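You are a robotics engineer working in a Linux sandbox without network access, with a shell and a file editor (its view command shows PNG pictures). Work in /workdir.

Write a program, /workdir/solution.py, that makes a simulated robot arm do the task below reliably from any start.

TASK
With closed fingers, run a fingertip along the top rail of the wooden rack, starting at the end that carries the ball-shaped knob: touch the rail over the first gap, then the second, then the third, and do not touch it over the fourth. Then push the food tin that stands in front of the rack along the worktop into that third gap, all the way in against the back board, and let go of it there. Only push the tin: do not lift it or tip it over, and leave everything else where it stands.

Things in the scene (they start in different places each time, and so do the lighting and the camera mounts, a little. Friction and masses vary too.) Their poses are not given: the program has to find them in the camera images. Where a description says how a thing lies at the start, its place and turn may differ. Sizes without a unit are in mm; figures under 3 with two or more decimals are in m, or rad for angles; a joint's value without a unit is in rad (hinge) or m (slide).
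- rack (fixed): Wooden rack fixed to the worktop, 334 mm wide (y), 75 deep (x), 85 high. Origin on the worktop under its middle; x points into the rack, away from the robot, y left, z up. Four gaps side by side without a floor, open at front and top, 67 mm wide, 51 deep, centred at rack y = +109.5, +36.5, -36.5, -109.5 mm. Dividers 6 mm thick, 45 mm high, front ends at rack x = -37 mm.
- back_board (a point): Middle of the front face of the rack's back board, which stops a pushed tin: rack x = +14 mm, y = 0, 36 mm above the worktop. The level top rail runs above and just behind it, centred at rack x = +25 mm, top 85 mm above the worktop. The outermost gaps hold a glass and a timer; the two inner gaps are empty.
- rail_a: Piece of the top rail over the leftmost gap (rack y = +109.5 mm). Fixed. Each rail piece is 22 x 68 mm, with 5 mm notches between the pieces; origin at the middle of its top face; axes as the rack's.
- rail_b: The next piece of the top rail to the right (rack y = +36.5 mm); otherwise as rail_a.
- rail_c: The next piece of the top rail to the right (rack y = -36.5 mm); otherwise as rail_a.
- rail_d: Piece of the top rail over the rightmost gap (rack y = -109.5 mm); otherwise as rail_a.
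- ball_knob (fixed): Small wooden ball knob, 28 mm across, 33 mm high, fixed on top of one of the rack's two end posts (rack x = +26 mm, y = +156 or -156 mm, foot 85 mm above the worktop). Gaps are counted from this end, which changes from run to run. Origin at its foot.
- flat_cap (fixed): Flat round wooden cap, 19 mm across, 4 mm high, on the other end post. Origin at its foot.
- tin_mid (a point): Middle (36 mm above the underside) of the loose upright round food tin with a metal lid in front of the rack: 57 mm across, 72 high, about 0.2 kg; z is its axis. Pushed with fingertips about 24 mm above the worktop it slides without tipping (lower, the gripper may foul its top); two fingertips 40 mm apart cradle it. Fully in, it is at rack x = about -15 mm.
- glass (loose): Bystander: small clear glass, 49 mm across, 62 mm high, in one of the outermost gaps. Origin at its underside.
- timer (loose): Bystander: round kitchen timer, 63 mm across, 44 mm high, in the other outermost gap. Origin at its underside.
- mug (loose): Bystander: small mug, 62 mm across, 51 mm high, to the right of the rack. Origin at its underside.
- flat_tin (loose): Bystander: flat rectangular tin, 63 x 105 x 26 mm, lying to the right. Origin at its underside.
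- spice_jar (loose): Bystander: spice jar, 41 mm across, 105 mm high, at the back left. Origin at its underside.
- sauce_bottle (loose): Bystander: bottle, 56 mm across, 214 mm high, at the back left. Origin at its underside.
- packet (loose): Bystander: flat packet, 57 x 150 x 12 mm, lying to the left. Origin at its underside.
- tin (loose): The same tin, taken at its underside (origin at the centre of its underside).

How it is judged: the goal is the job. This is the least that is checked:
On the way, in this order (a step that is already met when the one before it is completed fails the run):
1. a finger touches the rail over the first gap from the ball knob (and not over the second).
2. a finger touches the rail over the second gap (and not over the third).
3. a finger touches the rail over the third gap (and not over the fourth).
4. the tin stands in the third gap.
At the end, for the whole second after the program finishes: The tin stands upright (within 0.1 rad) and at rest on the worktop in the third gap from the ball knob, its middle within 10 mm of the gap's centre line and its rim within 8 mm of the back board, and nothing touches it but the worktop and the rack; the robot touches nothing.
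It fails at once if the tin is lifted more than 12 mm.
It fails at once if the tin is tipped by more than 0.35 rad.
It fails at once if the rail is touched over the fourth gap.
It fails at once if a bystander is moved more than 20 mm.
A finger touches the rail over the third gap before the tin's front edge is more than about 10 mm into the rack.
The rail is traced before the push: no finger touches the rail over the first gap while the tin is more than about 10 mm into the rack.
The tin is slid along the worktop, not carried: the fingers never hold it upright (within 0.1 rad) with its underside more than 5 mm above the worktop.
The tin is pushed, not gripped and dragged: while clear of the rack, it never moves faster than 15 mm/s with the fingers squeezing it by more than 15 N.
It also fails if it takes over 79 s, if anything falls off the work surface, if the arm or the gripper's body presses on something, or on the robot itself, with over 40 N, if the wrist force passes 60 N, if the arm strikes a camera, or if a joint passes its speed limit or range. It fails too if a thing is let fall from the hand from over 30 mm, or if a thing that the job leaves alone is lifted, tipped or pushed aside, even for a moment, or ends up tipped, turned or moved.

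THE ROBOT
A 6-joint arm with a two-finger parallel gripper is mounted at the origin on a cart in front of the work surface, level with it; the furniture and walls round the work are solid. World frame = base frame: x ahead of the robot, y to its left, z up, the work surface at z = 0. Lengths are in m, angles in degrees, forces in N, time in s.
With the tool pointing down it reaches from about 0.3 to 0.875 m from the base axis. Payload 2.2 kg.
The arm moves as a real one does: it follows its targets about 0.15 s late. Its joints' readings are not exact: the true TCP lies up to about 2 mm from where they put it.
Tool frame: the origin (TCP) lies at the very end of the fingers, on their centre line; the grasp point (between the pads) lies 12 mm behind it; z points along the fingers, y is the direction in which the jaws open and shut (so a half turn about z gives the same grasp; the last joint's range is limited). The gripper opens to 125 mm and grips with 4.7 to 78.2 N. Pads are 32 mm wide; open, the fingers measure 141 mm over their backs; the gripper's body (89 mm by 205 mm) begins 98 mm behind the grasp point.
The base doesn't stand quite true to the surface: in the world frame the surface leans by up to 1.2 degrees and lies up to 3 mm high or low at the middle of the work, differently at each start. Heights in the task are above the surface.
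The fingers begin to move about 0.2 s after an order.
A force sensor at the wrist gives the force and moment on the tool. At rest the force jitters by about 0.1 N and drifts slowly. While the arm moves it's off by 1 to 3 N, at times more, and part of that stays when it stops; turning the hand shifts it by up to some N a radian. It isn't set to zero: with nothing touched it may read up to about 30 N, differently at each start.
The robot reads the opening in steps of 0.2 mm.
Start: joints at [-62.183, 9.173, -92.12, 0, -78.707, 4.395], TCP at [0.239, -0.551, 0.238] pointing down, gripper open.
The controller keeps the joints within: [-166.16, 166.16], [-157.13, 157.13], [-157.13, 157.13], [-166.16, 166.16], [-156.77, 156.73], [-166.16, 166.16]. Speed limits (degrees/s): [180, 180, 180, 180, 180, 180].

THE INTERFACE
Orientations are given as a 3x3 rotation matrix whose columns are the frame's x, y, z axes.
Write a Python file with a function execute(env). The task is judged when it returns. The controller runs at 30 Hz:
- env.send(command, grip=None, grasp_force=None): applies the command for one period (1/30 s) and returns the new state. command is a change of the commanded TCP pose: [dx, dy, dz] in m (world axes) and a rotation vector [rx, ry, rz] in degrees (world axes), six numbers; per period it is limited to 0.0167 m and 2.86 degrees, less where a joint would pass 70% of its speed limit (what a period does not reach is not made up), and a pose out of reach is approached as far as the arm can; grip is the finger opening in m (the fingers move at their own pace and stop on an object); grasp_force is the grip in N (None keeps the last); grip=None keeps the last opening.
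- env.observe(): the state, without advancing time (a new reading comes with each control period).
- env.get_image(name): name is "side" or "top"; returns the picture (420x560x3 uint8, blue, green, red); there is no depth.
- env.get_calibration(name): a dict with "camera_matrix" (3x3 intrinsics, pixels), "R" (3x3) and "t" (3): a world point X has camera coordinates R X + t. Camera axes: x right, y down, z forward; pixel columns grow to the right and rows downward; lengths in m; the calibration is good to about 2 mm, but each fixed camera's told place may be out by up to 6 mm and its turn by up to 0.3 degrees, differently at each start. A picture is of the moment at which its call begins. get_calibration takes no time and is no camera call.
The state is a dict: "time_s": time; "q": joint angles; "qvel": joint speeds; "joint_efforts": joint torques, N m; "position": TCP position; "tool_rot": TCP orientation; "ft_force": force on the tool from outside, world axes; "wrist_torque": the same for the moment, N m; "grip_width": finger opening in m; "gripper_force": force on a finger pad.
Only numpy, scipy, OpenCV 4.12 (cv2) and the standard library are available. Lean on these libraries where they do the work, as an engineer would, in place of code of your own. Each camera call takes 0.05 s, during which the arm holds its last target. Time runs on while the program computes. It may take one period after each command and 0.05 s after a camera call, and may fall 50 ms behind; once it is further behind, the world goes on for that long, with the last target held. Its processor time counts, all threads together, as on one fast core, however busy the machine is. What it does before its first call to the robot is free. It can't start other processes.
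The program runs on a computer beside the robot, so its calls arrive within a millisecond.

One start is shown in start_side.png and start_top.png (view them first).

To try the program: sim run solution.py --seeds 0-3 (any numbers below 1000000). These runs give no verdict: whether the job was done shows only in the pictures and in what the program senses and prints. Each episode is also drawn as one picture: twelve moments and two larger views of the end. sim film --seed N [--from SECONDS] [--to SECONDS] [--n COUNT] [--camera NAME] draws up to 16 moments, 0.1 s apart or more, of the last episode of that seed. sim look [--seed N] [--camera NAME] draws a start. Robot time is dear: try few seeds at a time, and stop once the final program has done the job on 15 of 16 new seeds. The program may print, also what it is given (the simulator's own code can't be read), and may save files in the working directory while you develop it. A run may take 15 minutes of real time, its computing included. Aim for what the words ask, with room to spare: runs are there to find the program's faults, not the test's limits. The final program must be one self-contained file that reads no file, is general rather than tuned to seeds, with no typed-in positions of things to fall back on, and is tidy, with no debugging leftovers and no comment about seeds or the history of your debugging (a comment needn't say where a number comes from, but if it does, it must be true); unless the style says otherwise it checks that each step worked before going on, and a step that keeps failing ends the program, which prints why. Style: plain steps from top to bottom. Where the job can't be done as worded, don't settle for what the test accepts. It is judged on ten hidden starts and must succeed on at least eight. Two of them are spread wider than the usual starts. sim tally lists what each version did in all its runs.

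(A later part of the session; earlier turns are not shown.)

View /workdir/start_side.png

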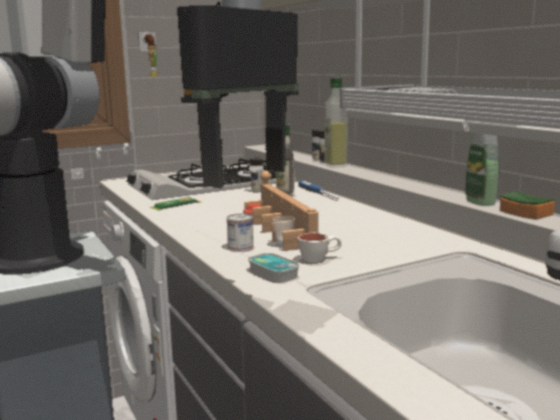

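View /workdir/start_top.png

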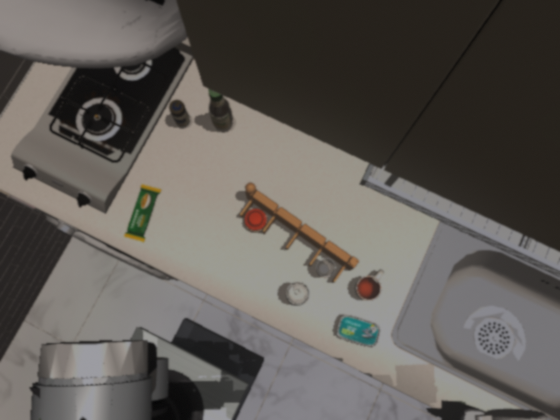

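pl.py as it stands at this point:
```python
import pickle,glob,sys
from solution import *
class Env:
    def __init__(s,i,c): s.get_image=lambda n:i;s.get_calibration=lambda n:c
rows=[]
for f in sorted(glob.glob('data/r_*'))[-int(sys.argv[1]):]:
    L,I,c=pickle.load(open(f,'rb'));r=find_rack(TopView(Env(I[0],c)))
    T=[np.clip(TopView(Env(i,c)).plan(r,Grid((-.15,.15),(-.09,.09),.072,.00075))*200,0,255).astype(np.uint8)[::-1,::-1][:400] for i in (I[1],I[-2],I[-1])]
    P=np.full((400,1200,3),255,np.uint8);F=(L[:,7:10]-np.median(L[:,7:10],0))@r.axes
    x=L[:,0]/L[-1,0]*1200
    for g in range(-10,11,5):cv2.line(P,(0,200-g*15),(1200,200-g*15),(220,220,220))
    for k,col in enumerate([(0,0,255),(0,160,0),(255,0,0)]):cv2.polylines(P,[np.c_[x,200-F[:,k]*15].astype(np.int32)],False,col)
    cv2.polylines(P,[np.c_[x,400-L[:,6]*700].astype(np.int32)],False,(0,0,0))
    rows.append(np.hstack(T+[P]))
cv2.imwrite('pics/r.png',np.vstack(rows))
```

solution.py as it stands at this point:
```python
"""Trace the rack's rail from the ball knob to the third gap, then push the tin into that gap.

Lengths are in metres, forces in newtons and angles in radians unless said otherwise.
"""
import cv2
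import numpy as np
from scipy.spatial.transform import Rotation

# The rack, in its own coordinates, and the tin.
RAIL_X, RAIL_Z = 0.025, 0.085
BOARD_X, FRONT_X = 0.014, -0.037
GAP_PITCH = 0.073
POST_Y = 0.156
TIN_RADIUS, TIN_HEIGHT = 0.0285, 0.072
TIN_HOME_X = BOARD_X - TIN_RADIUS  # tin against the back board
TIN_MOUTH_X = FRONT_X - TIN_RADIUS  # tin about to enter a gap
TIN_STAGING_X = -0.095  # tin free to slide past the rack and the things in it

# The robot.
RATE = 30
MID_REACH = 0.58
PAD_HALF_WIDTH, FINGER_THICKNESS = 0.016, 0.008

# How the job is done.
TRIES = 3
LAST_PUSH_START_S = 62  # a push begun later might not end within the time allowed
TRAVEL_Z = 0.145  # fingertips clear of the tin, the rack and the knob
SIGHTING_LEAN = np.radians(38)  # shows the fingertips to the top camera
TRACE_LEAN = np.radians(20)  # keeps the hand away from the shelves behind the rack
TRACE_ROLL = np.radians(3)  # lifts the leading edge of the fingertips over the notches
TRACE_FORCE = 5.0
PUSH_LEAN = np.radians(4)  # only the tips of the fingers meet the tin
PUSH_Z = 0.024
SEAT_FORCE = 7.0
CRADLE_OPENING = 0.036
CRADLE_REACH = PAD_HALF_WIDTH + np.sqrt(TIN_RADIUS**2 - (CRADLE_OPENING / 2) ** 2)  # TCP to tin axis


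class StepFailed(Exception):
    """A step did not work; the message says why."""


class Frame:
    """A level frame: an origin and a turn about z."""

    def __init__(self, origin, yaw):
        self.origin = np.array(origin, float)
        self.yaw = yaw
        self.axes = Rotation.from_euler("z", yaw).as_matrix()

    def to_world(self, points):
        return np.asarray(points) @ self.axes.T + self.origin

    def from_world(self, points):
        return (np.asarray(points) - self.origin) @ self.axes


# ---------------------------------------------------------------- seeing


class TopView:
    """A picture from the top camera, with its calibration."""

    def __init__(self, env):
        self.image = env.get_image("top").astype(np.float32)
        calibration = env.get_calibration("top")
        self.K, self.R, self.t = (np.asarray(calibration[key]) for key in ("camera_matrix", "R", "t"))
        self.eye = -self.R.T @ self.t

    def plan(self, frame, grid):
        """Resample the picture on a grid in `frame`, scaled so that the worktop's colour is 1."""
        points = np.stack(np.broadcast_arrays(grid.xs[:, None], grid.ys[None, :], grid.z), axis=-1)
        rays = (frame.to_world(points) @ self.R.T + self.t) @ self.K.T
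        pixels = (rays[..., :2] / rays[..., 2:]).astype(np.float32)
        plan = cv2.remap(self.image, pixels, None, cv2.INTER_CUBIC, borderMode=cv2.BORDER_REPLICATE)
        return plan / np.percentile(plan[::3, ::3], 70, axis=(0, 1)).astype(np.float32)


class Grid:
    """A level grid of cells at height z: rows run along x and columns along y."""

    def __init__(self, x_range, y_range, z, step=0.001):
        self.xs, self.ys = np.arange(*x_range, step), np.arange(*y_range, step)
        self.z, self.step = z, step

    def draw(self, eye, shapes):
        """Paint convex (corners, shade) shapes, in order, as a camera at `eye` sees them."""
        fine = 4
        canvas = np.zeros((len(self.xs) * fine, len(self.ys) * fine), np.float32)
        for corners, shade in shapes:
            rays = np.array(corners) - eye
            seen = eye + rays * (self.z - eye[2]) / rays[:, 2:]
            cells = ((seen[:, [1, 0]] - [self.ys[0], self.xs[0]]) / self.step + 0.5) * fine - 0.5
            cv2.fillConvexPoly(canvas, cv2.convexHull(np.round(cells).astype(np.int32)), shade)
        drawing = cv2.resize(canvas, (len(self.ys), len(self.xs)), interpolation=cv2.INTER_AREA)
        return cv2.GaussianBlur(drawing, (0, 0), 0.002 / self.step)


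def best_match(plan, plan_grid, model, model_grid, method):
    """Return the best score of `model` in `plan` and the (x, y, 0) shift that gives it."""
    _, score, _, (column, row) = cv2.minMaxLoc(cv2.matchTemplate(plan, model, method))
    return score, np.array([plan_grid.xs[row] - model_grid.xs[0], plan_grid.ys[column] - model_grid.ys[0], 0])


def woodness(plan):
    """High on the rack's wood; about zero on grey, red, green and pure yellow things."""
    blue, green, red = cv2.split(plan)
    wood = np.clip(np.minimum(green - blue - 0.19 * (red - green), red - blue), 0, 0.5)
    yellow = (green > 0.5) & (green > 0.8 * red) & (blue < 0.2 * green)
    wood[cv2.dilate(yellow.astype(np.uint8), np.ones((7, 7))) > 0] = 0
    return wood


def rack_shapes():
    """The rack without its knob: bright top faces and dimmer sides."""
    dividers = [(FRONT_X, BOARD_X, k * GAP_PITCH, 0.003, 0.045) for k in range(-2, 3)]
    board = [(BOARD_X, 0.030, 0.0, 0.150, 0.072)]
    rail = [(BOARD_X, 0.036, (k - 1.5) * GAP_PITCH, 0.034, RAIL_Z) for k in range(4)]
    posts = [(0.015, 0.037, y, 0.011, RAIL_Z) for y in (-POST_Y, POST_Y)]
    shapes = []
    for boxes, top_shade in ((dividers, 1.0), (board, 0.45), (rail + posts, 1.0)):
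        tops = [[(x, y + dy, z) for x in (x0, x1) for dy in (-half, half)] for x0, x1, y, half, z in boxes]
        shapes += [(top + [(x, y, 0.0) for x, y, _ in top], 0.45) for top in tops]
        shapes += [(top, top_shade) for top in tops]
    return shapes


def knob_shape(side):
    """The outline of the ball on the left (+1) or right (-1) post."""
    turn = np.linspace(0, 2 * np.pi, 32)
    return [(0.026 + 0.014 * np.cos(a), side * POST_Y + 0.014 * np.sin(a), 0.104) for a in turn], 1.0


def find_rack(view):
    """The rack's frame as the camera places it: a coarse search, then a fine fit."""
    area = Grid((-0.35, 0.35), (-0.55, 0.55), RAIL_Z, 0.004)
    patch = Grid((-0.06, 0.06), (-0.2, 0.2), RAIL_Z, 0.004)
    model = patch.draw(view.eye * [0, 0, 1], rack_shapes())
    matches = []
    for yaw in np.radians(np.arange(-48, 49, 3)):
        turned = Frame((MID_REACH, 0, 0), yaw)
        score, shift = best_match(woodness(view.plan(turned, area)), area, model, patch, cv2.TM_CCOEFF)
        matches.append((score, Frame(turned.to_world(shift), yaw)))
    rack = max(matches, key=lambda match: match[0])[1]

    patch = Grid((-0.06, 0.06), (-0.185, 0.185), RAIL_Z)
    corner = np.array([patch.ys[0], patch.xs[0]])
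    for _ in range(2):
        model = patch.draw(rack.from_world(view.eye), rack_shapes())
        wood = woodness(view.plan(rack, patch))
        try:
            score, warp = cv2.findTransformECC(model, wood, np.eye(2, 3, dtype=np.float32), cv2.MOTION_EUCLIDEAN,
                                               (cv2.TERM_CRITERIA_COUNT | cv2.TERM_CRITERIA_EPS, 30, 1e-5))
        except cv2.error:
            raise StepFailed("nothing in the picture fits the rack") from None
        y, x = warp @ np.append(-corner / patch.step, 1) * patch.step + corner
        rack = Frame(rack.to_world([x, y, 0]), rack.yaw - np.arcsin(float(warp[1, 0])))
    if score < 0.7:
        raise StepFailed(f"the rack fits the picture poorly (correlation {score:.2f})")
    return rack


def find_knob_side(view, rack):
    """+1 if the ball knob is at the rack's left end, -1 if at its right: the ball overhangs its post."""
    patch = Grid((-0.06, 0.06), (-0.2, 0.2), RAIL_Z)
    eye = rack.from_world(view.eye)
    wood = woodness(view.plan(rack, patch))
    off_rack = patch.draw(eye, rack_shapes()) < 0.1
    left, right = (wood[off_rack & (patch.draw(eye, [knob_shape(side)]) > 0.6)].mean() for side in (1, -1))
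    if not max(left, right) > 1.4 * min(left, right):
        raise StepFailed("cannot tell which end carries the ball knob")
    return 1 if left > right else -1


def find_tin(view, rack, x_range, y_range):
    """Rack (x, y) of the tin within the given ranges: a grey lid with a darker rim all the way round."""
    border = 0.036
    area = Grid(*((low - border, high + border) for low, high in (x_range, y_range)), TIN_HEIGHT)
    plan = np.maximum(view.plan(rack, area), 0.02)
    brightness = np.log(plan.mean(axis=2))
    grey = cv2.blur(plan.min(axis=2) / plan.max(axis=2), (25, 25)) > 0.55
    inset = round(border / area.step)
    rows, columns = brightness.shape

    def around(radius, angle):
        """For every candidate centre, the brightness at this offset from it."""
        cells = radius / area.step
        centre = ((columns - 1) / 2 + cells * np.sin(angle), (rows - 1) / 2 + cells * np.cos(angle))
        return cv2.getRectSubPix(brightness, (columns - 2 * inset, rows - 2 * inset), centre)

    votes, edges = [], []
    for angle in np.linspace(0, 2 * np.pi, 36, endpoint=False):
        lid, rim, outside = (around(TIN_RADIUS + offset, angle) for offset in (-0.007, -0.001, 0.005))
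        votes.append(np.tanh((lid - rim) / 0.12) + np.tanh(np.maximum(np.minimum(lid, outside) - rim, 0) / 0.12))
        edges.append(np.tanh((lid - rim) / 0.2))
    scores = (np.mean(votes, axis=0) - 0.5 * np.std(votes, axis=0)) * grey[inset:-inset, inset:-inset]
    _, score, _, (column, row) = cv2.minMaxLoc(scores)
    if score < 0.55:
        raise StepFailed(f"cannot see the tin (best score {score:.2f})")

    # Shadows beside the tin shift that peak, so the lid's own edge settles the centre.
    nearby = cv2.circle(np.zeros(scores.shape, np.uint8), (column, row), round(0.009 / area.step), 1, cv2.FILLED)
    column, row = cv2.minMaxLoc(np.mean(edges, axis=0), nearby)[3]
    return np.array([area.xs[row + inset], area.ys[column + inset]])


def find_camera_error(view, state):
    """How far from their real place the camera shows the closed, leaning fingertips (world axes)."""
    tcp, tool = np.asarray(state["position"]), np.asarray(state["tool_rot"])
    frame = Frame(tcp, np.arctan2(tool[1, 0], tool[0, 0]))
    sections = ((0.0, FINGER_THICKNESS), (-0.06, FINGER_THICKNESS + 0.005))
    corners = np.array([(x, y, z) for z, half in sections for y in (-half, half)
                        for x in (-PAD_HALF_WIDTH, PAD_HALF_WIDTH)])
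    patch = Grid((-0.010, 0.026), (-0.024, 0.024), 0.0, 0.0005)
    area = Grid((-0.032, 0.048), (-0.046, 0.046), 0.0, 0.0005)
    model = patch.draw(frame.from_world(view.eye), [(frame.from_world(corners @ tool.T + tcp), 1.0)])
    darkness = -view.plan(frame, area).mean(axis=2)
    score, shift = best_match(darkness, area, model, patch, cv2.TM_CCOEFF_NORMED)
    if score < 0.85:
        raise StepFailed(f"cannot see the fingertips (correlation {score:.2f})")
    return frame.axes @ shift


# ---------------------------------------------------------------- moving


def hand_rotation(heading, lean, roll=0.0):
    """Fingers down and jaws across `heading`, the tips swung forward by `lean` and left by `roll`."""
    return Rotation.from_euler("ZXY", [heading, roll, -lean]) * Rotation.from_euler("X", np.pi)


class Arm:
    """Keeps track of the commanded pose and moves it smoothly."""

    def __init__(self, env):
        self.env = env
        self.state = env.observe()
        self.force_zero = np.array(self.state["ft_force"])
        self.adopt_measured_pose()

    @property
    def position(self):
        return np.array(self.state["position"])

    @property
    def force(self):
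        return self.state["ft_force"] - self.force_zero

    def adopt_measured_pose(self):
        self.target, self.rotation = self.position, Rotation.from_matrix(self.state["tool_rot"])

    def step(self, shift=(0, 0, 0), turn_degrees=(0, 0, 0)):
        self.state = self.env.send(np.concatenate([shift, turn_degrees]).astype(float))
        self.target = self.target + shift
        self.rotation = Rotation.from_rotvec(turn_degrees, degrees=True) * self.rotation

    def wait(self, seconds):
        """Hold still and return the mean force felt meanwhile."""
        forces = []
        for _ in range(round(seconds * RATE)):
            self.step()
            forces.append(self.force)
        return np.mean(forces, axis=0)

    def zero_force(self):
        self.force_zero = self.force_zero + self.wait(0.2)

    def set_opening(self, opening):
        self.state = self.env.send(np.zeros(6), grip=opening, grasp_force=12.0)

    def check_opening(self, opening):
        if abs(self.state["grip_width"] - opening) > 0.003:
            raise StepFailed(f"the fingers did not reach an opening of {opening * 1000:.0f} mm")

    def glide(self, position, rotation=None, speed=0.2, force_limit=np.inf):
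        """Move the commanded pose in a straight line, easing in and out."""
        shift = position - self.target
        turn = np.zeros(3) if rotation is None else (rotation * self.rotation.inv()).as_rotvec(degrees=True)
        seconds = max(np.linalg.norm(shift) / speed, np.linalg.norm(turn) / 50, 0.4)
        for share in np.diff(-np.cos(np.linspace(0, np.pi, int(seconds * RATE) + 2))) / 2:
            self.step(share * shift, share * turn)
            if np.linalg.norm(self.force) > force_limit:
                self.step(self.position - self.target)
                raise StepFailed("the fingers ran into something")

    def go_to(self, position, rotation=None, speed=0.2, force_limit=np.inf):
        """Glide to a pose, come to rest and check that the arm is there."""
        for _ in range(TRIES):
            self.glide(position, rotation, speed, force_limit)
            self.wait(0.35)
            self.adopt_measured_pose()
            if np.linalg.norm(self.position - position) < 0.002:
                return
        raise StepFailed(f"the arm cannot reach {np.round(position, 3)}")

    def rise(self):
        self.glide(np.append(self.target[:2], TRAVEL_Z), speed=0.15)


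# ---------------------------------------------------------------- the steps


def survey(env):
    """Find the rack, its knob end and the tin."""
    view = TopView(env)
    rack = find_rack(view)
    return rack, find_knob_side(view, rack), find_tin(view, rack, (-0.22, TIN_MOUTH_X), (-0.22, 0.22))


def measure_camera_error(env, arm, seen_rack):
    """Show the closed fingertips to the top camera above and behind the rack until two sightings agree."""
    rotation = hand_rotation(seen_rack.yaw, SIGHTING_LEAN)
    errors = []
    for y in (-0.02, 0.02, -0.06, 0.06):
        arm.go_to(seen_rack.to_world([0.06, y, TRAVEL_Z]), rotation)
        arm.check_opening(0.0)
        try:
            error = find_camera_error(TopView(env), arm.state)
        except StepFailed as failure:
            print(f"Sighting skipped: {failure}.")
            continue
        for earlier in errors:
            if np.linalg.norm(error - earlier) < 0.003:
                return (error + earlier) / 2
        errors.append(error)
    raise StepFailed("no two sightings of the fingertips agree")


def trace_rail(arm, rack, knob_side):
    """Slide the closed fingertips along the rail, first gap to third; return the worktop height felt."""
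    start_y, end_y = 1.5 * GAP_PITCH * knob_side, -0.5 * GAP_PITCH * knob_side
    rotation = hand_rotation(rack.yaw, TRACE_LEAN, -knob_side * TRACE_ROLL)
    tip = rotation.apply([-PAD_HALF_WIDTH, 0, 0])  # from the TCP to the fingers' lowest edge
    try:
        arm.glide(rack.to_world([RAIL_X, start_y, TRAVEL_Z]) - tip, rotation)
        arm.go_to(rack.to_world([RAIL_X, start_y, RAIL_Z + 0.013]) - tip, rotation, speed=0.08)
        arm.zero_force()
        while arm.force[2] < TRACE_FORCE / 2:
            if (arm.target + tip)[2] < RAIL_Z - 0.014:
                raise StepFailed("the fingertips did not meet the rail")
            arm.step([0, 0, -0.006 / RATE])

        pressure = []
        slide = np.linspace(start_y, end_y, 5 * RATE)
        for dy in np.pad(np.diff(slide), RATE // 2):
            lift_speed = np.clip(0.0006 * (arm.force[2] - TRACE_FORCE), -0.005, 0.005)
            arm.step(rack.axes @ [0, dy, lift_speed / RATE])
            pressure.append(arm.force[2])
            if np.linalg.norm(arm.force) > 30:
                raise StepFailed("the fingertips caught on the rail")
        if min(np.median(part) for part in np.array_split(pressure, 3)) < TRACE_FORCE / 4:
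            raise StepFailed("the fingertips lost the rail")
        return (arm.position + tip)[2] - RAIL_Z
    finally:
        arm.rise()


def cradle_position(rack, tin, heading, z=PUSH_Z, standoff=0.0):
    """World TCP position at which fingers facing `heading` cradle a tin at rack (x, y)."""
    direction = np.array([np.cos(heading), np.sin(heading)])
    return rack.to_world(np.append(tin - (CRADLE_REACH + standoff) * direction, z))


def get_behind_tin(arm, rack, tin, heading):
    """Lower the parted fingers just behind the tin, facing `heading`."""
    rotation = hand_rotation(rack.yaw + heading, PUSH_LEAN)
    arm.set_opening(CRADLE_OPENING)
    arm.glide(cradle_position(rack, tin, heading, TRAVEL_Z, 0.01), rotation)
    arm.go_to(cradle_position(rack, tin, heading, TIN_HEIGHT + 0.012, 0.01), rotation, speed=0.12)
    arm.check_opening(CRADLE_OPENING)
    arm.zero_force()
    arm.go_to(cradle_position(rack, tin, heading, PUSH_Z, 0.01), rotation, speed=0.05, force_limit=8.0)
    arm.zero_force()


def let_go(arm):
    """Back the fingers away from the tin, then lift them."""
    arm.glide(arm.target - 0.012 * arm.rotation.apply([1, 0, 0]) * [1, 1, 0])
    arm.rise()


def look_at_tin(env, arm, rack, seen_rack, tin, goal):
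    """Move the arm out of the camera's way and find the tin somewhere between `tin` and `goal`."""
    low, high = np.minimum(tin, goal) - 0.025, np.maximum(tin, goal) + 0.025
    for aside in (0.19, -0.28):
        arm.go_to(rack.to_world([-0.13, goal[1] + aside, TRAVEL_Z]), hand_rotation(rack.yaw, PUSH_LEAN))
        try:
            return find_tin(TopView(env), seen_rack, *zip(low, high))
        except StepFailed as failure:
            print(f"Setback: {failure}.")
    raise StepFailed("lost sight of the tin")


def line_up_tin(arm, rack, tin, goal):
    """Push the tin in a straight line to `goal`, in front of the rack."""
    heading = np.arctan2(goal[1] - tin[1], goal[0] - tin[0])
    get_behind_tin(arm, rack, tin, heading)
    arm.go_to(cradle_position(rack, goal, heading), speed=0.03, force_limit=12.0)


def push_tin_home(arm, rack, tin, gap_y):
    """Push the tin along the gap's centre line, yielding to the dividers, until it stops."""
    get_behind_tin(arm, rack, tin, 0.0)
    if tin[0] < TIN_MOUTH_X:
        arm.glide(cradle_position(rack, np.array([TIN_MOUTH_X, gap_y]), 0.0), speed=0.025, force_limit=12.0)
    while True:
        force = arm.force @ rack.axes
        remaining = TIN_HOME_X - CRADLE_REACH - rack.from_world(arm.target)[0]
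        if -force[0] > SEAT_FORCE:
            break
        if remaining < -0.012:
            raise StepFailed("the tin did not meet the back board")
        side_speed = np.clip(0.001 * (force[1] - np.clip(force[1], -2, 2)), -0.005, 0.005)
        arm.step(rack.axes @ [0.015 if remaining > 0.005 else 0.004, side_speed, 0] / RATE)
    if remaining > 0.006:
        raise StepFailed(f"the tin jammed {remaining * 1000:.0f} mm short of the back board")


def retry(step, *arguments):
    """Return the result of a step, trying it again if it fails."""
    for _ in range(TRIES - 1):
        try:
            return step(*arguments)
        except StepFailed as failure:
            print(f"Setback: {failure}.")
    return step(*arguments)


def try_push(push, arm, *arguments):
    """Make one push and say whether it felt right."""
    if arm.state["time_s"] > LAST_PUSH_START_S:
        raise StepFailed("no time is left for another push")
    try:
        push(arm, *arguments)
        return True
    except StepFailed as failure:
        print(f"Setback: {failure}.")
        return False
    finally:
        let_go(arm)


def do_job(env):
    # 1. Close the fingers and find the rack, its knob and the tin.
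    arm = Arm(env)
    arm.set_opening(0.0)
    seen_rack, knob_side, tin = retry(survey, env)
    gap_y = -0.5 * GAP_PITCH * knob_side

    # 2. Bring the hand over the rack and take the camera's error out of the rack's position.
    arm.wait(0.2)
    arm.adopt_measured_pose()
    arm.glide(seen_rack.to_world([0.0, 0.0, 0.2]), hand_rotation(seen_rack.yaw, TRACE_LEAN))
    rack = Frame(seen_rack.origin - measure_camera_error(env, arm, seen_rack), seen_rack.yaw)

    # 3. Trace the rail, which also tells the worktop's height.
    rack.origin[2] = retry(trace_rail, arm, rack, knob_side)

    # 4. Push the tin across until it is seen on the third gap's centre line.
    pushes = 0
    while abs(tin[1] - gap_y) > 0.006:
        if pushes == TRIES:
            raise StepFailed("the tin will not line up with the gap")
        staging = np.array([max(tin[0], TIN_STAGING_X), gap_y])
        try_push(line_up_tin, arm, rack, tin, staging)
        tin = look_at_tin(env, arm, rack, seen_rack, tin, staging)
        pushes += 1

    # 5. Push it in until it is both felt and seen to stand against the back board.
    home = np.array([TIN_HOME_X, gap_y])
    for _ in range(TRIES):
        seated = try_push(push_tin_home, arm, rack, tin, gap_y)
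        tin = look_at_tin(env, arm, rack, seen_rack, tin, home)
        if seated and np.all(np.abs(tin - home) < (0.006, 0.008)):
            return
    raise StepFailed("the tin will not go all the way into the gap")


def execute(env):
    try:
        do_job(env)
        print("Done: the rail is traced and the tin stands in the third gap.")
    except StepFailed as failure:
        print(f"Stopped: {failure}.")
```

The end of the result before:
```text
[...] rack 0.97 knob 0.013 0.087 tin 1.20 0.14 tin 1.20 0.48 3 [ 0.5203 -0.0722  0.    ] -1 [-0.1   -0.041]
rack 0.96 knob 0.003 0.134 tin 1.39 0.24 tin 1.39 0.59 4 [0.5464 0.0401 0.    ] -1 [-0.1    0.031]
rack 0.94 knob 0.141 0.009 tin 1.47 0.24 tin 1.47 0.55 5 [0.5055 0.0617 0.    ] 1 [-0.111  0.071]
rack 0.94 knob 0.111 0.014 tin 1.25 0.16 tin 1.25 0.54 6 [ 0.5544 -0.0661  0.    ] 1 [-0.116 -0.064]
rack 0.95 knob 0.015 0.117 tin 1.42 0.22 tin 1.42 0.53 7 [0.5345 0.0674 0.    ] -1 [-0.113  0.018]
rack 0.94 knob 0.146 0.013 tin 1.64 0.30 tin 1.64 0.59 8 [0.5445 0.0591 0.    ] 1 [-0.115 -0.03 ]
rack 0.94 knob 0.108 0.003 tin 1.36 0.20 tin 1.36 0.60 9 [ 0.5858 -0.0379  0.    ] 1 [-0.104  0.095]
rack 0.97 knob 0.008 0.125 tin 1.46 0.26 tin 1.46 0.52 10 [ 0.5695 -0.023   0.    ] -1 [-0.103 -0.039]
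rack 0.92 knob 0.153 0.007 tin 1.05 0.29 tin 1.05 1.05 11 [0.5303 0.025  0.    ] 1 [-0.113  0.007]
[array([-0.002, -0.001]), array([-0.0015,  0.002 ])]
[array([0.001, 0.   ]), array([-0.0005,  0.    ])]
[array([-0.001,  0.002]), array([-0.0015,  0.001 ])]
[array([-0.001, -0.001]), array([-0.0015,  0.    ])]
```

```bash
cd /workdir; python3 - <<'E'
s=open('solution.py').read()
s=s.replace('''        return (arm.position + tip)[2] - RAIL_Z
''','''        print(f"Traced the rail, pressing with {min(pressure):.1f} to {max(pressure):.1f} N.")
        return (arm.position + tip)[2] - RAIL_Z
''')
s=s.replace('''    gap_y = -0.5 * GAP_PITCH * knob_side

''','''    gap_y = -0.5 * GAP_PITCH * knob_side
    print(f"The knob is at the {'left' if knob_side > 0 else 'right'} end.")

''')
s=s.replace('''(0.006, 0.008)):
            return
''','''(0.006, 0.008)):
            print(f"Done: the tin is in the third gap, seen {np.linalg.norm(tin - home) * 1000:.0f} mm from ideal.")
            return
''').replace('''        print("Done: the rail is traced and the tin stands in the third gap.")\n''','')
open('solution.py','w').write(s)
E
python3 mkdbg.py; sim run dbg.py --seeds 3-4;  python3 pl.py 2; sed -n '/^def cradle_position/,$p' solution.py
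```

View /workdir/pics/r.png

```text
seed 3: ran (43.67 s, 0.25 s of it while the program computed)
  peaks (forces smoothed over 0.04 s; joint_speed as a share of its limit): {'wrist_N': 10.69, 'joint_speed': 0.65}
  printed:
    rack 0.97 [ 0.521 -0.072  0.   ] 2 knob 0.013 0.080
    tin 1.21 0.13 at -0.1000 -0.0410
       refined -0.1000 -0.0410
    The knob is at the right end.
    tips 0.967 [-0.0025 -0.005   0.    ]
    tips 0.968 [-0.002  -0.0055  0.    ]
    pressure [2.6 3.6 5.  5.4 5.7 7.9] end force [ 0.2 -6.   5.1]
    Traced the rail, pressing with 2.6 to 7.9 N.
    tin 1.47 0.04 at -0.0970 0.0320
       refined -0.0970 0.0320
    remaining -0.0051 [-7.3 -0.1  8.1] dy 0.0000
    tin 0.99 0.89 at -0.0090 0.0390
       refined -0.0150 0.0360
    Done: the tin is in the third gap, seen 1 mm from ideal.
    q range [ -62.  -25. -139.   -2.  -79. -109.] [ 30.   9. -93.  17. -24.  29.]
seed 4: ran (31.67 s, 0.24 s of it while the program computed)
  peaks (forces smoothed over 0.04 s; joint_speed as a share of its limit): {'wrist_N': 11.35, 'joint_speed': 0.65}
  printed:
    rack 0.96 [0.546 0.04  0.   ] -9 knob 0.003 0.137
    tin 1.40 0.25 at -0.1000 0.0300
       refined -0.1000 0.0310
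    The knob is at the right end.
    tips 0.983 [-0.009 -0.002  0.   ]
    tips 0.980 [-0.0085 -0.0025  0.    ]
    pressure [0.3 1.  3.7 5.3 6.5 8.3] end force [-0.3 -5.5  5.3]
    Traced the rail, pressing with 0.3 to 8.3 N.
    remaining -0.0007 [-7.2  0.8  4.9] dy -0.0004
    tin 1.10 0.93 at -0.0130 0.0370
       refined -0.0150 0.0360
    Done: the tin is in the third gap, seen 1 mm from ideal.
    q range [ -62.  -23. -139.  -40.  -79.    3.] [ 39.   9. -93.   2. -24.  59.]
seed 3 drawn, picture: /workdir/pics/film_19_3.png
seed 4 drawn, picture: /workdir/pics/film_19_4.png
2 run
def cradle_position(rack, tin, heading, z=PUSH_Z, standoff=0.0):
    """World TCP position at which fingers facing `heading` cradle a tin at rack (x, y)."""
    direction = np.array([np.cos(heading), np.sin(heading)])
    return rack.to_world(np.append(tin - (CRADLE_REACH + standoff) * direction, z))


def get_behind_tin(arm, rack, tin, heading):
    """Lower the parted fingers just behind the tin, facing `heading`."""
    rotation = hand_rotation(rack.yaw + heading, PUSH_LEAN)
    arm.set_opening(CRADLE_OPENING)
    arm.glide(cradle_position(rack, tin, heading, TRAVEL_Z, 0.01), rotation)
    arm.go_to(cradle_position(rack, tin, heading, TIN_HEIGHT + 0.012, 0.01), rotation, speed=0.12)
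    arm.check_opening(CRADLE_OPENING)
    arm.zero_force()
    arm.go_to(cradle_position(rack, tin, heading, PUSH_Z, 0.01), rotation, speed=0.05, force_limit=8.0)
    arm.zero_force()


def let_go(arm):
    """Back the fingers away from the tin, then lift them."""
    arm.glide(arm.target - 0.012 * arm.rotation.apply([1, 0, 0]) * [1, 1, 0])
    arm.rise()


def look_at_tin(env, arm, rack, seen_rack, tin, goal):
    """Move the arm out of the camera's way and find the tin somewhere between `tin` and `goal`."""
    low, high = np.minimum(tin, goal) - 0.025, np.maximum(tin, goal) + 0.025
    for aside in (0.19, -0.28):
        arm.go_to(rack.to_world([-0.13, goal[1] + aside, TRAVEL_Z]), hand_rotation(rack.yaw, PUSH_LEAN))
        try:
            return find_tin(TopView(env), seen_rack, *zip(low, high))
        except StepFailed as failure:
            print(f"Setback: {failure}.")
    raise StepFailed("lost sight of the tin")


def line_up_tin(arm, rack, tin, goal):
    """Push the tin in a straight line to `goal`, in front of the rack."""
    heading = np.arctan2(goal[1] - tin[1], goal[0] - tin[0])
    get_behind_tin(arm, rack, tin, heading)
    arm.go_to(cradle_position(rack, goal, heading), speed=0.03, force_limit=12.0)


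def push_tin_home(arm, rack, tin, gap_y):
    """Push the tin along the gap's centre line, yielding to the dividers, until it stops."""
    get_behind_tin(arm, rack, tin, 0.0)
    if tin[0] < TIN_MOUTH_X:
        arm.glide(cradle_position(rack, np.array([TIN_MOUTH_X, gap_y]), 0.0), speed=0.025, force_limit=12.0)
    while True:
        force = arm.force @ rack.axes
        remaining = TIN_HOME_X - CRADLE_REACH - rack.from_world(arm.target)[0]
        if -force[0] > SEAT_FORCE:
            break
        if remaining < -0.012:
            raise StepFailed("the tin did not meet the back board")
        side_speed = np.clip(0.001 * (force[1] - np.clip(force[1], -2, 2)), -0.005, 0.005)
        arm.step(rack.axes @ [0.015 if remaining > 0.005 else 0.004, side_speed, 0] / RATE)
    if remaining > 0.006:
        raise StepFailed(f"the tin jammed {remaining * 1000:.0f} mm short of the back board")


def retry(step, *arguments):
    """Return the result of a step, trying it again if it fails."""
    for _ in range(TRIES - 1):
        try:
            return step(*arguments)
        except StepFailed as failure:
            print(f"Setback: {failure}.")
    return step(*arguments)


def try_push(push, arm, *arguments):
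    """Make one push and say whether it felt right."""
    if arm.state["time_s"] > LAST_PUSH_START_S:
        raise StepFailed("no time is left for another push")
    try:
        push(arm, *arguments)
        return True
    except StepFailed as failure:
        print(f"Setback: {failure}.")
        return False
    finally:
        let_go(arm)


def do_job(env):
    # 1. Close the fingers and find the rack, its knob and the tin.
    arm = Arm(env)
    arm.set_opening(0.0)
    seen_rack, knob_side, tin = retry(survey, env)
    gap_y = -0.5 * GAP_PITCH * knob_side
    print(f"The knob is at the {'left' if knob_side > 0 else 'right'} end.")

    # 2. Bring the hand over the rack and take the camera's error out of the rack's position.
    arm.wait(0.2)
    arm.adopt_measured_pose()
    arm.glide(seen_rack.to_world([0.0, 0.0, 0.2]), hand_rotation(seen_rack.yaw, TRACE_LEAN))
    rack = Frame(seen_rack.origin - measure_camera_error(env, arm, seen_rack), seen_rack.yaw)

    # 3. Trace the rail, which also tells the worktop's height.
    rack.origin[2] = retry(trace_rail, arm, rack, knob_side)

    # 4. Push the tin across until it is seen on the third gap's centre line.
    pushes = 0
    while abs(tin[1] - gap_y) > 0.006:
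        if pushes == TRIES:
            raise StepFailed("the tin will not line up with the gap")
        staging = np.array([max(tin[0], TIN_STAGING_X), gap_y])
        try_push(line_up_tin, arm, rack, tin, staging)
        tin = look_at_tin(env, arm, rack, seen_rack, tin, staging)
        pushes += 1

    # 5. Push it in until it is both felt and seen to stand against the back board.
    home = np.array([TIN_HOME_X, gap_y])
    for _ in range(TRIES):
        seated = try_push(push_tin_home, arm, rack, tin, gap_y)
        tin = look_at_tin(env, arm, rack, seen_rack, tin, home)
        if seated and np.all(np.abs(tin - home) < (0.006, 0.008)):
            print(f"Done: the tin is in the third gap, seen {np.linalg.norm(tin - home) * 1000:.0f} mm from ideal.")
            return
    raise StepFailed("the tin will not go all the way into the gap")


def execute(env):
    try:
        do_job(env)
    except StepFailed as failure:
        print(f"Stopped: {failure}.")
```

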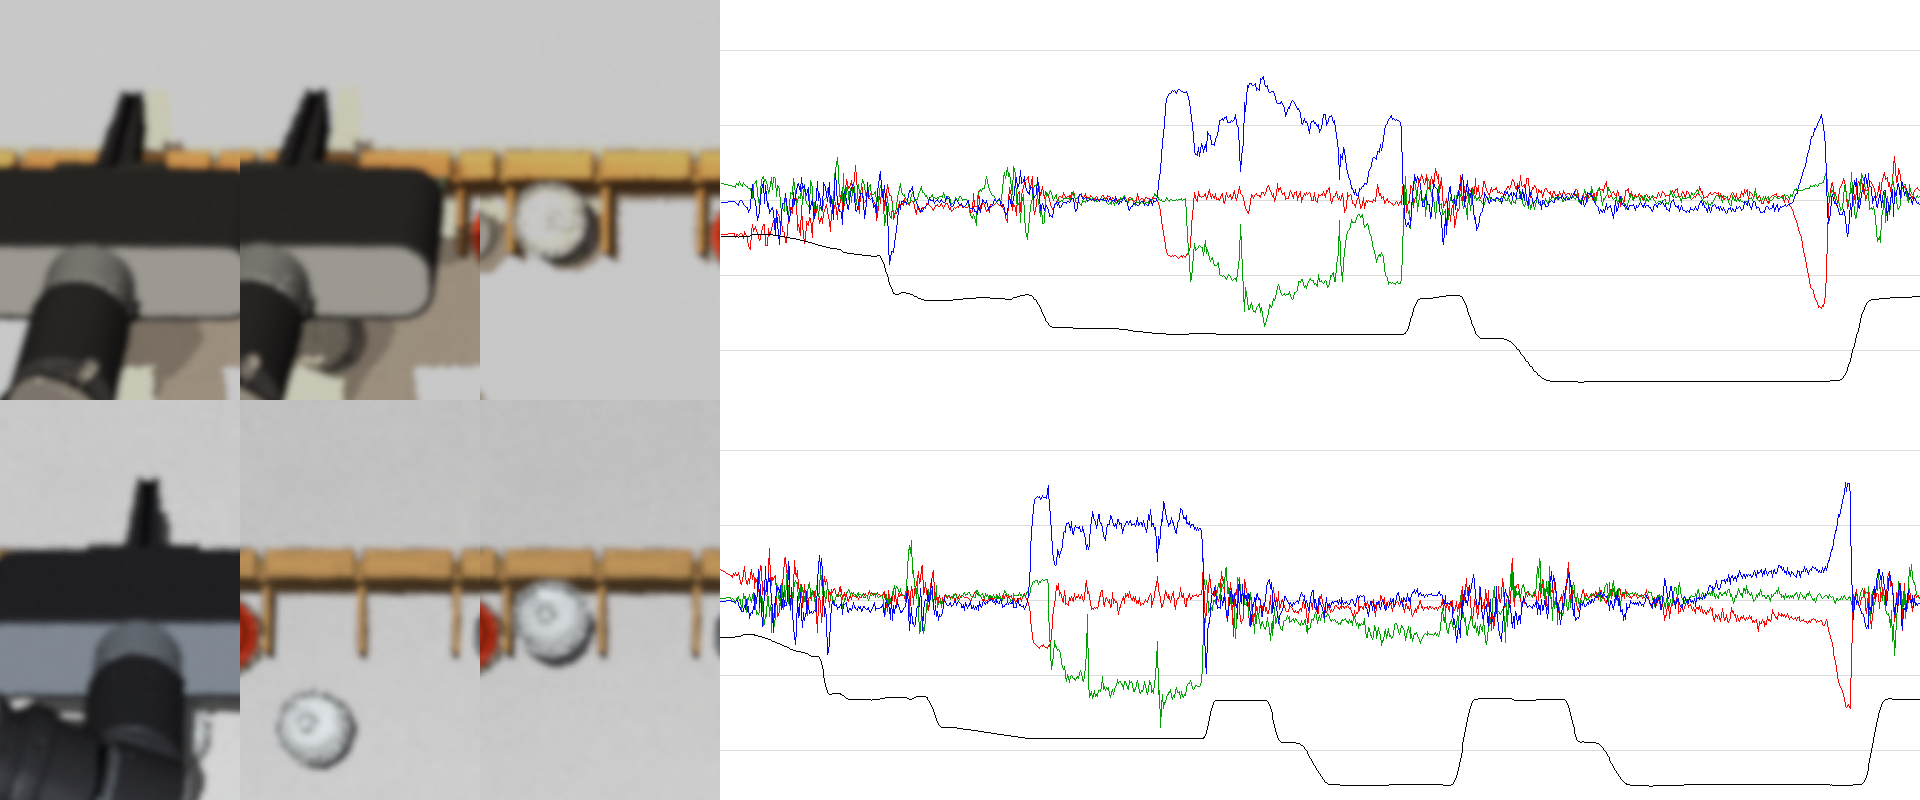

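```bash
cd /workdir; python3 - <<'E'
s=open('solution.py').read()
s=s.replace("TRACE_FORCE = 5.0","TRACE_FORCE = 7.0").replace("0.0006 * (arm","0.0007 * (arm").replace("5 * RATE)","7 * RATE)").replace("remaining < -0.012","remaining < -0.015").replace("RAIL_Z - 0.014","RAIL_Z - 0.016")
s=s.replace('''                return
        raise StepFailed(f"the arm cannot reach''','''                break
        if np.linalg.norm(self.position - position) > 0.005:
            raise StepFailed(f"the arm cannot reach''')
open('solution.py','w').write(s)
E
sim run solution.py --seeds 100-103
```

```text
seed 100: ran (41.97 s, 0.25 s of it while the program computed)
  peaks (forces smoothed over 0.04 s; joint_speed as a share of its limit): {'wrist_N': 11.38, 'joint_speed': 0.52}
  printed:
    The knob is at the left end.
    Traced the rail, pressing with 3.6 to 10.0 N.
    Done: the tin is in the third gap, seen 2 mm from ideal.
seed 101: ran (46.93 s, 0.31 s of it while the program computed)
  peaks (forces smoothed over 0.04 s; joint_speed as a share of its limit): {'wrist_N': 12.31, 'joint_speed': 0.63}
  printed:
    The knob is at the right end.
    Traced the rail, pressing with 4.3 to 9.9 N.
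    Done: the tin is in the third gap, seen 2 mm from ideal.
seed 102: ran (43.35 s, 0.27 s of it while the program computed)
  peaks (forces smoothed over 0.04 s; joint_speed as a share of its limit): {'wrist_N': 14.28, 'joint_speed': 0.64}
  printed:
    The knob is at the right end.
    Traced the rail, pressing with 4.0 to 10.4 N.
    Done: the tin is in the third gap, seen 3 mm from ideal.
seed 103: ran (45.16 s, 0.24 s of it while the program computed)
  peaks (forces smoothed over 0.04 s; joint_speed as a share of its limit): {'wrist_N': 16.6, 'joint_speed': 0.61}
  printed:
    The knob is at the left end.
    Traced the rail, pressing with 2.4 to 12.3 N.
    Done: the tin is in the third gap, seen 3 mm from ideal.
seed 100 drawn, picture: /workdir/pics/film_23_100.png
seed 101 drawn, picture: /workdir/pics/film_23_101.png
seed 102 drawn, picture: /workdir/pics/film_23_102.png
seed 103 drawn, picture: /workdir/pics/film_23_103.png
4 run
```

```bash
cd /workdir; sim film --seed 103 --from 9 --to 43 --n 16 --camera side; sim tally | tail -3; ls -t pics | head -2; cp pics/$(ls -t pics | head -1) pics/f.png
```

View /workdir/pics/f.png

```text
picture: /workdir/pics/part_0_103.png
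version 5, dbg.py: 3 runs, on seeds 5,9,11; peak wrist force 13 N, highest fall 0 mm, largest shift of a thing to be left alone 0 mm
version 6, dbg.py: 2 runs, on seeds 3-4; peak wrist force 11 N, highest fall 0 mm, largest shift of a thing to be left alone 0 mm
version 7, solution.py as it stands: 4 runs, on seeds 100-103; peak wrist force 17 N, highest fall 0 mm, largest shift of a thing to be left alone 0 mm
part_0_103.png
film_23_103.png
```

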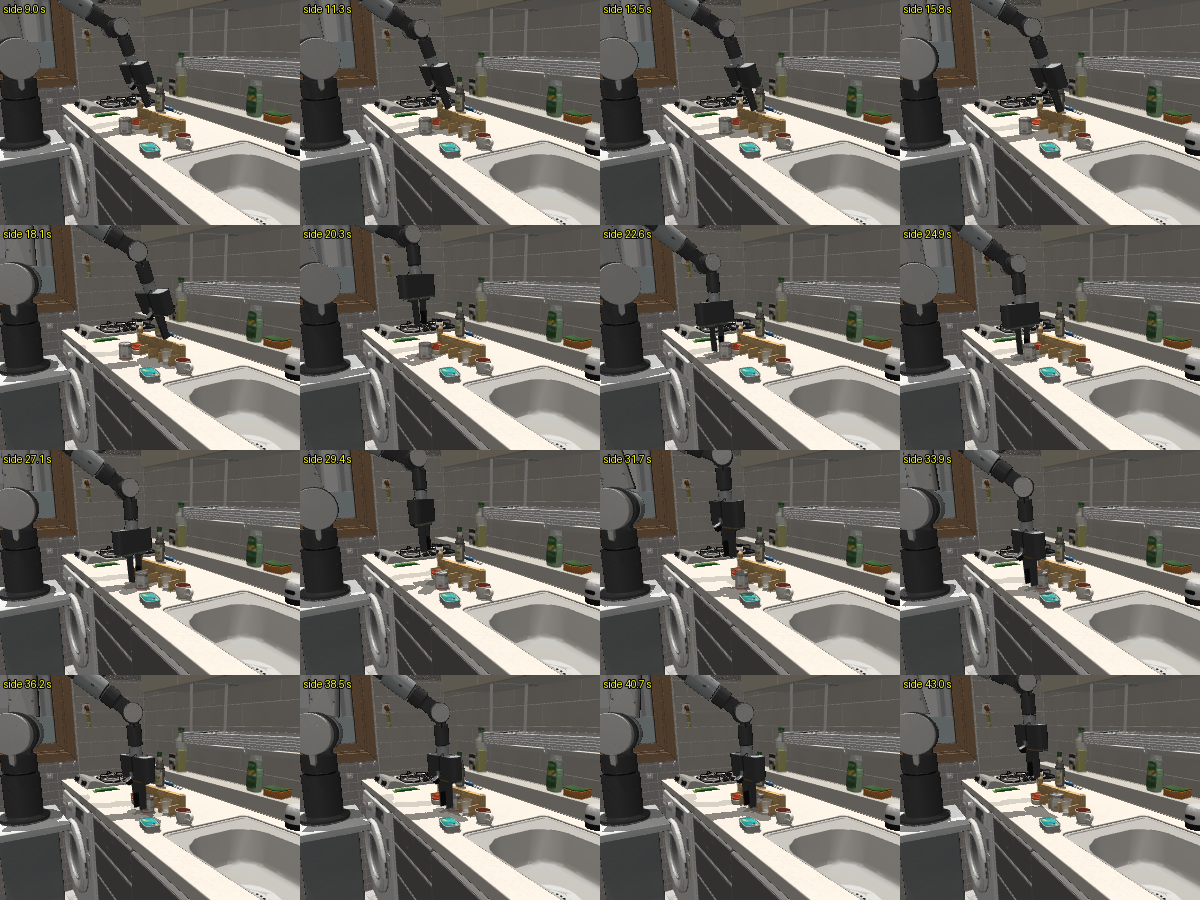

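```bash
cd /workdir; sim run solution.py --seeds 104-109 | grep -v drawn
```

```text
seed 104: ran (44.21 s, 0.26 s of it while the program computed)
  peaks (forces smoothed over 0.04 s; joint_speed as a share of its limit): {'wrist_N': 12.52, 'joint_speed': 0.5}
  printed:
    The knob is at the left end.
    Traced the rail, pressing with 3.1 to 10.2 N.
    Done: the tin is in the third gap, seen 2 mm from ideal.
seed 105: ran (41.82 s, 0.23 s of it while the program computed)
  peaks (forces smoothed over 0.04 s; joint_speed as a share of its limit): {'wrist_N': 14.62, 'joint_speed': 0.64}
  printed:
    The knob is at the right end.
    Traced the rail, pressing with 2.8 to 10.9 N.
    Done: the tin is in the third gap, seen 1 mm from ideal.
seed 106: ran (41.88 s, 0.26 s of it while the program computed)
  peaks (forces smoothed over 0.04 s; joint_speed as a share of its limit): {'wrist_N': 15.24, 'joint_speed': 0.5}
  printed:
    The knob is at the left end.
    Traced the rail, pressing with 2.6 to 9.8 N.
    Done: the tin is in the third gap, seen 2 mm from ideal.
seed 107: ran (43.21 s, 0.26 s of it while the program computed)
  peaks (forces smoothed over 0.04 s; joint_speed as a share of its limit): {'wrist_N': 11.3, 'joint_speed': 0.65}
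  printed:
    The knob is at the right end.
    Traced the rail, pressing with 4.1 to 9.6 N.
    Done: the tin is in the third gap, seen 1 mm from ideal.
seed 108: ran (46.78 s, 0.23 s of it while the program computed)
  peaks (forces smoothed over 0.04 s; joint_speed as a share of its limit): {'wrist_N': 12.01, 'joint_speed': 0.64}
  printed:
    The knob is at the right end.
    Traced the rail, pressing with 3.6 to 9.5 N.
    Done: the tin is in the third gap, seen 2 mm from ideal.
seed 109: ran (44.4 s, 0.25 s of it while the program computed)
  peaks (forces smoothed over 0.04 s; joint_speed as a share of its limit): {'wrist_N': 12.18, 'joint_speed': 0.51}
  printed:
    The knob is at the left end.
    Traced the rail, pressing with 3.3 to 10.1 N.
    Done: the tin is in the third gap, seen 1 mm from ideal.
6 run
```

```bash
cd /workdir; sim run solution.py --seeds 110-115 | grep -v drawn; sim tally; python3 - <<'E'
import cv2,glob,numpy as np
T=[]
for s in range(100,116):
    im=cv2.imread(glob.glob(f'pics/film_*_{s}.png')[0])[800:1020,170:450]
    im=cv2.resize(im,None,fx=1.7,fy=1.7,interpolation=cv2.INTER_CUBIC);cv2.putText(im,str(s),(5,25),0,.8,(255,0,0),2);T.append(im)
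cv2.imwrite('pics/r.png',np.vstack([np.hstack(T[r*4:r*4+4]) for r in range(4)]))
E
```

View /workdir/pics/r.png

```text
seed 110: ran (42.94 s, 0.26 s of it while the program computed)
  peaks (forces smoothed over 0.04 s; joint_speed as a share of its limit): {'wrist_N': 11.64, 'joint_speed': 0.53}
  printed:
    The knob is at the left end.
    Traced the rail, pressing with 3.5 to 9.6 N.
    Done: the tin is in the third gap, seen 1 mm from ideal.
seed 111: ran (2.13 s, 0.64 s of it while the program computed)
  peaks (forces smoothed over 0.04 s; joint_speed as a share of its limit): {'wrist_N': 0.12, 'joint_speed': 0.0}
  printed:
    Setback: cannot see the tin (best score 0.45).
    Setback: cannot see the tin (best score 0.46).
    Stopped: cannot see the tin (best score 0.49).
seed 112: ran (43.72 s, 0.27 s of it while the program computed)
  peaks (forces smoothed over 0.04 s; joint_speed as a share of its limit): {'wrist_N': 12.43, 'joint_speed': 0.66}
  printed:
    The knob is at the left end.
    Traced the rail, pressing with 2.9 to 10.2 N.
    Done: the tin is in the third gap, seen 1 mm from ideal.
seed 113: ran (43.18 s, 0.23 s of it while the program computed)
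  peaks (forces smoothed over 0.04 s; joint_speed as a share of its limit): {'wrist_N': 12.24, 'joint_speed': 0.56}
  printed:
    The knob is at the right end.
    Traced the rail, pressing with 4.1 to 9.9 N.
    Done: the tin is in the third gap, seen 3 mm from ideal.
seed 114: ran (41.8 s, 0.25 s of it while the program computed)
  peaks (forces smoothed over 0.04 s; joint_speed as a share of its limit): {'wrist_N': 17.66, 'joint_speed': 0.57}
  printed:
    The knob is at the left end.
    Traced the rail, pressing with 4.0 to 12.9 N.
    Done: the tin is in the third gap, seen 2 mm from ideal.
seed 115: ran (43.18 s, 0.23 s of it while the program computed)
  peaks (forces smoothed over 0.04 s; joint_speed as a share of its limit): {'wrist_N': 11.96, 'joint_speed': 0.55}
  printed:
    The knob is at the right end.
    Traced the rail, pressing with 3.4 to 9.4 N.
    Done: the tin is in the third gap, seen 0 mm from ideal.
6 run
version 1, grab.py: 1 runs, on seeds 0; peak wrist force 1 N, highest fall 0 mm, largest shift of a thing to be left alone 0 mm
version 2, grab.py: 11 runs, on seeds 1-11; peak wrist force 1 N, highest fall 0 mm, largest shift of a thing to be left alone 0 mm
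version 3, e1.py: 1 runs, on seeds 1; peak wrist force 4 N, highest fall 0 mm, largest shift of a thing to be left alone 0 mm
version 4, dbg.py: 1 runs, on seeds 1; peak wrist force 9 N, highest fall 0 mm, largest shift of a thing to be left alone 0 mm
version 5, dbg.py: 3 runs, on seeds 5,9,11; peak wrist force 13 N, highest fall 0 mm, largest shift of a thing to be left alone 0 mm
version 6, dbg.py: 2 runs, on seeds 3-4; peak wrist force 11 N, highest fall 0 mm, largest shift of a thing to be left alone 0 mm
version 7, solution.py as it stands: 16 runs, on seeds 100-115; peak wrist force 18 N, highest fall 0 mm, largest shift of a thing to be left alone 0 mm
```

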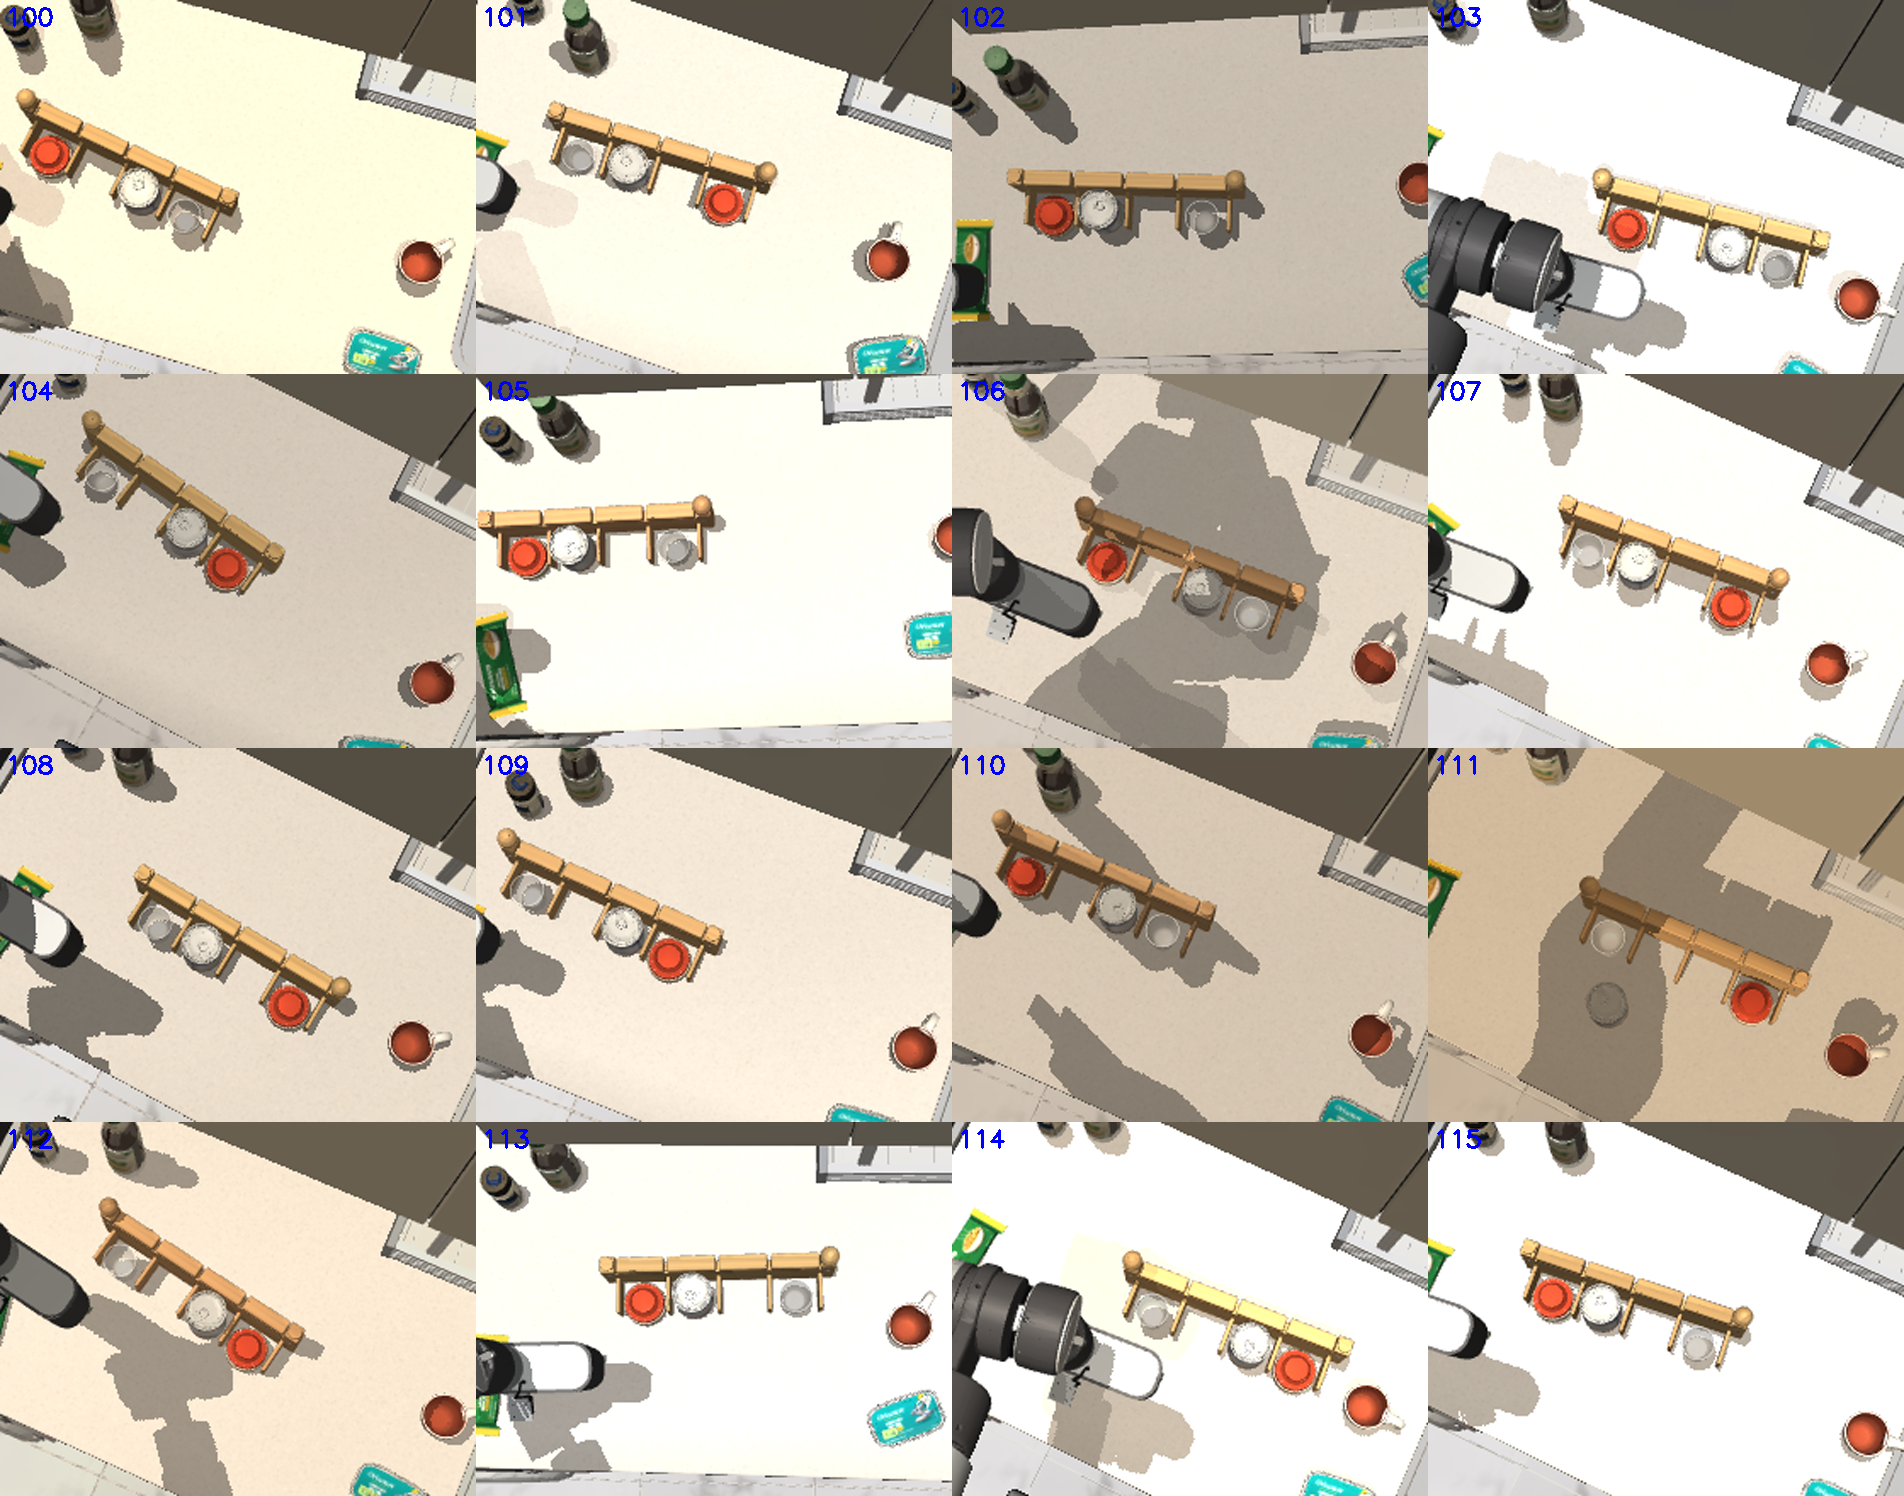

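```bash
cd /workdir; rm -rf grab.py m.py m2.py vis.py tv.py arm.py e1.py p1.py tp.py mkdbg.py dbg.py pl.py t3.py data __pycache__; grep -nE "^(import|from) |open\(|pickle|seed" solution.py; sim tally | tail -1; ls
```

```text
5:import cv2
6:import numpy as np
7:from scipy.spatial.transform import Rotation
version 7, solution.py as it stands: 16 runs, on seeds 100-115; peak wrist force 18 N, highest fall 0 mm, largest shift of a thing to be left alone 0 mm
pics
solution.py
start_side.png
start_top.png
```

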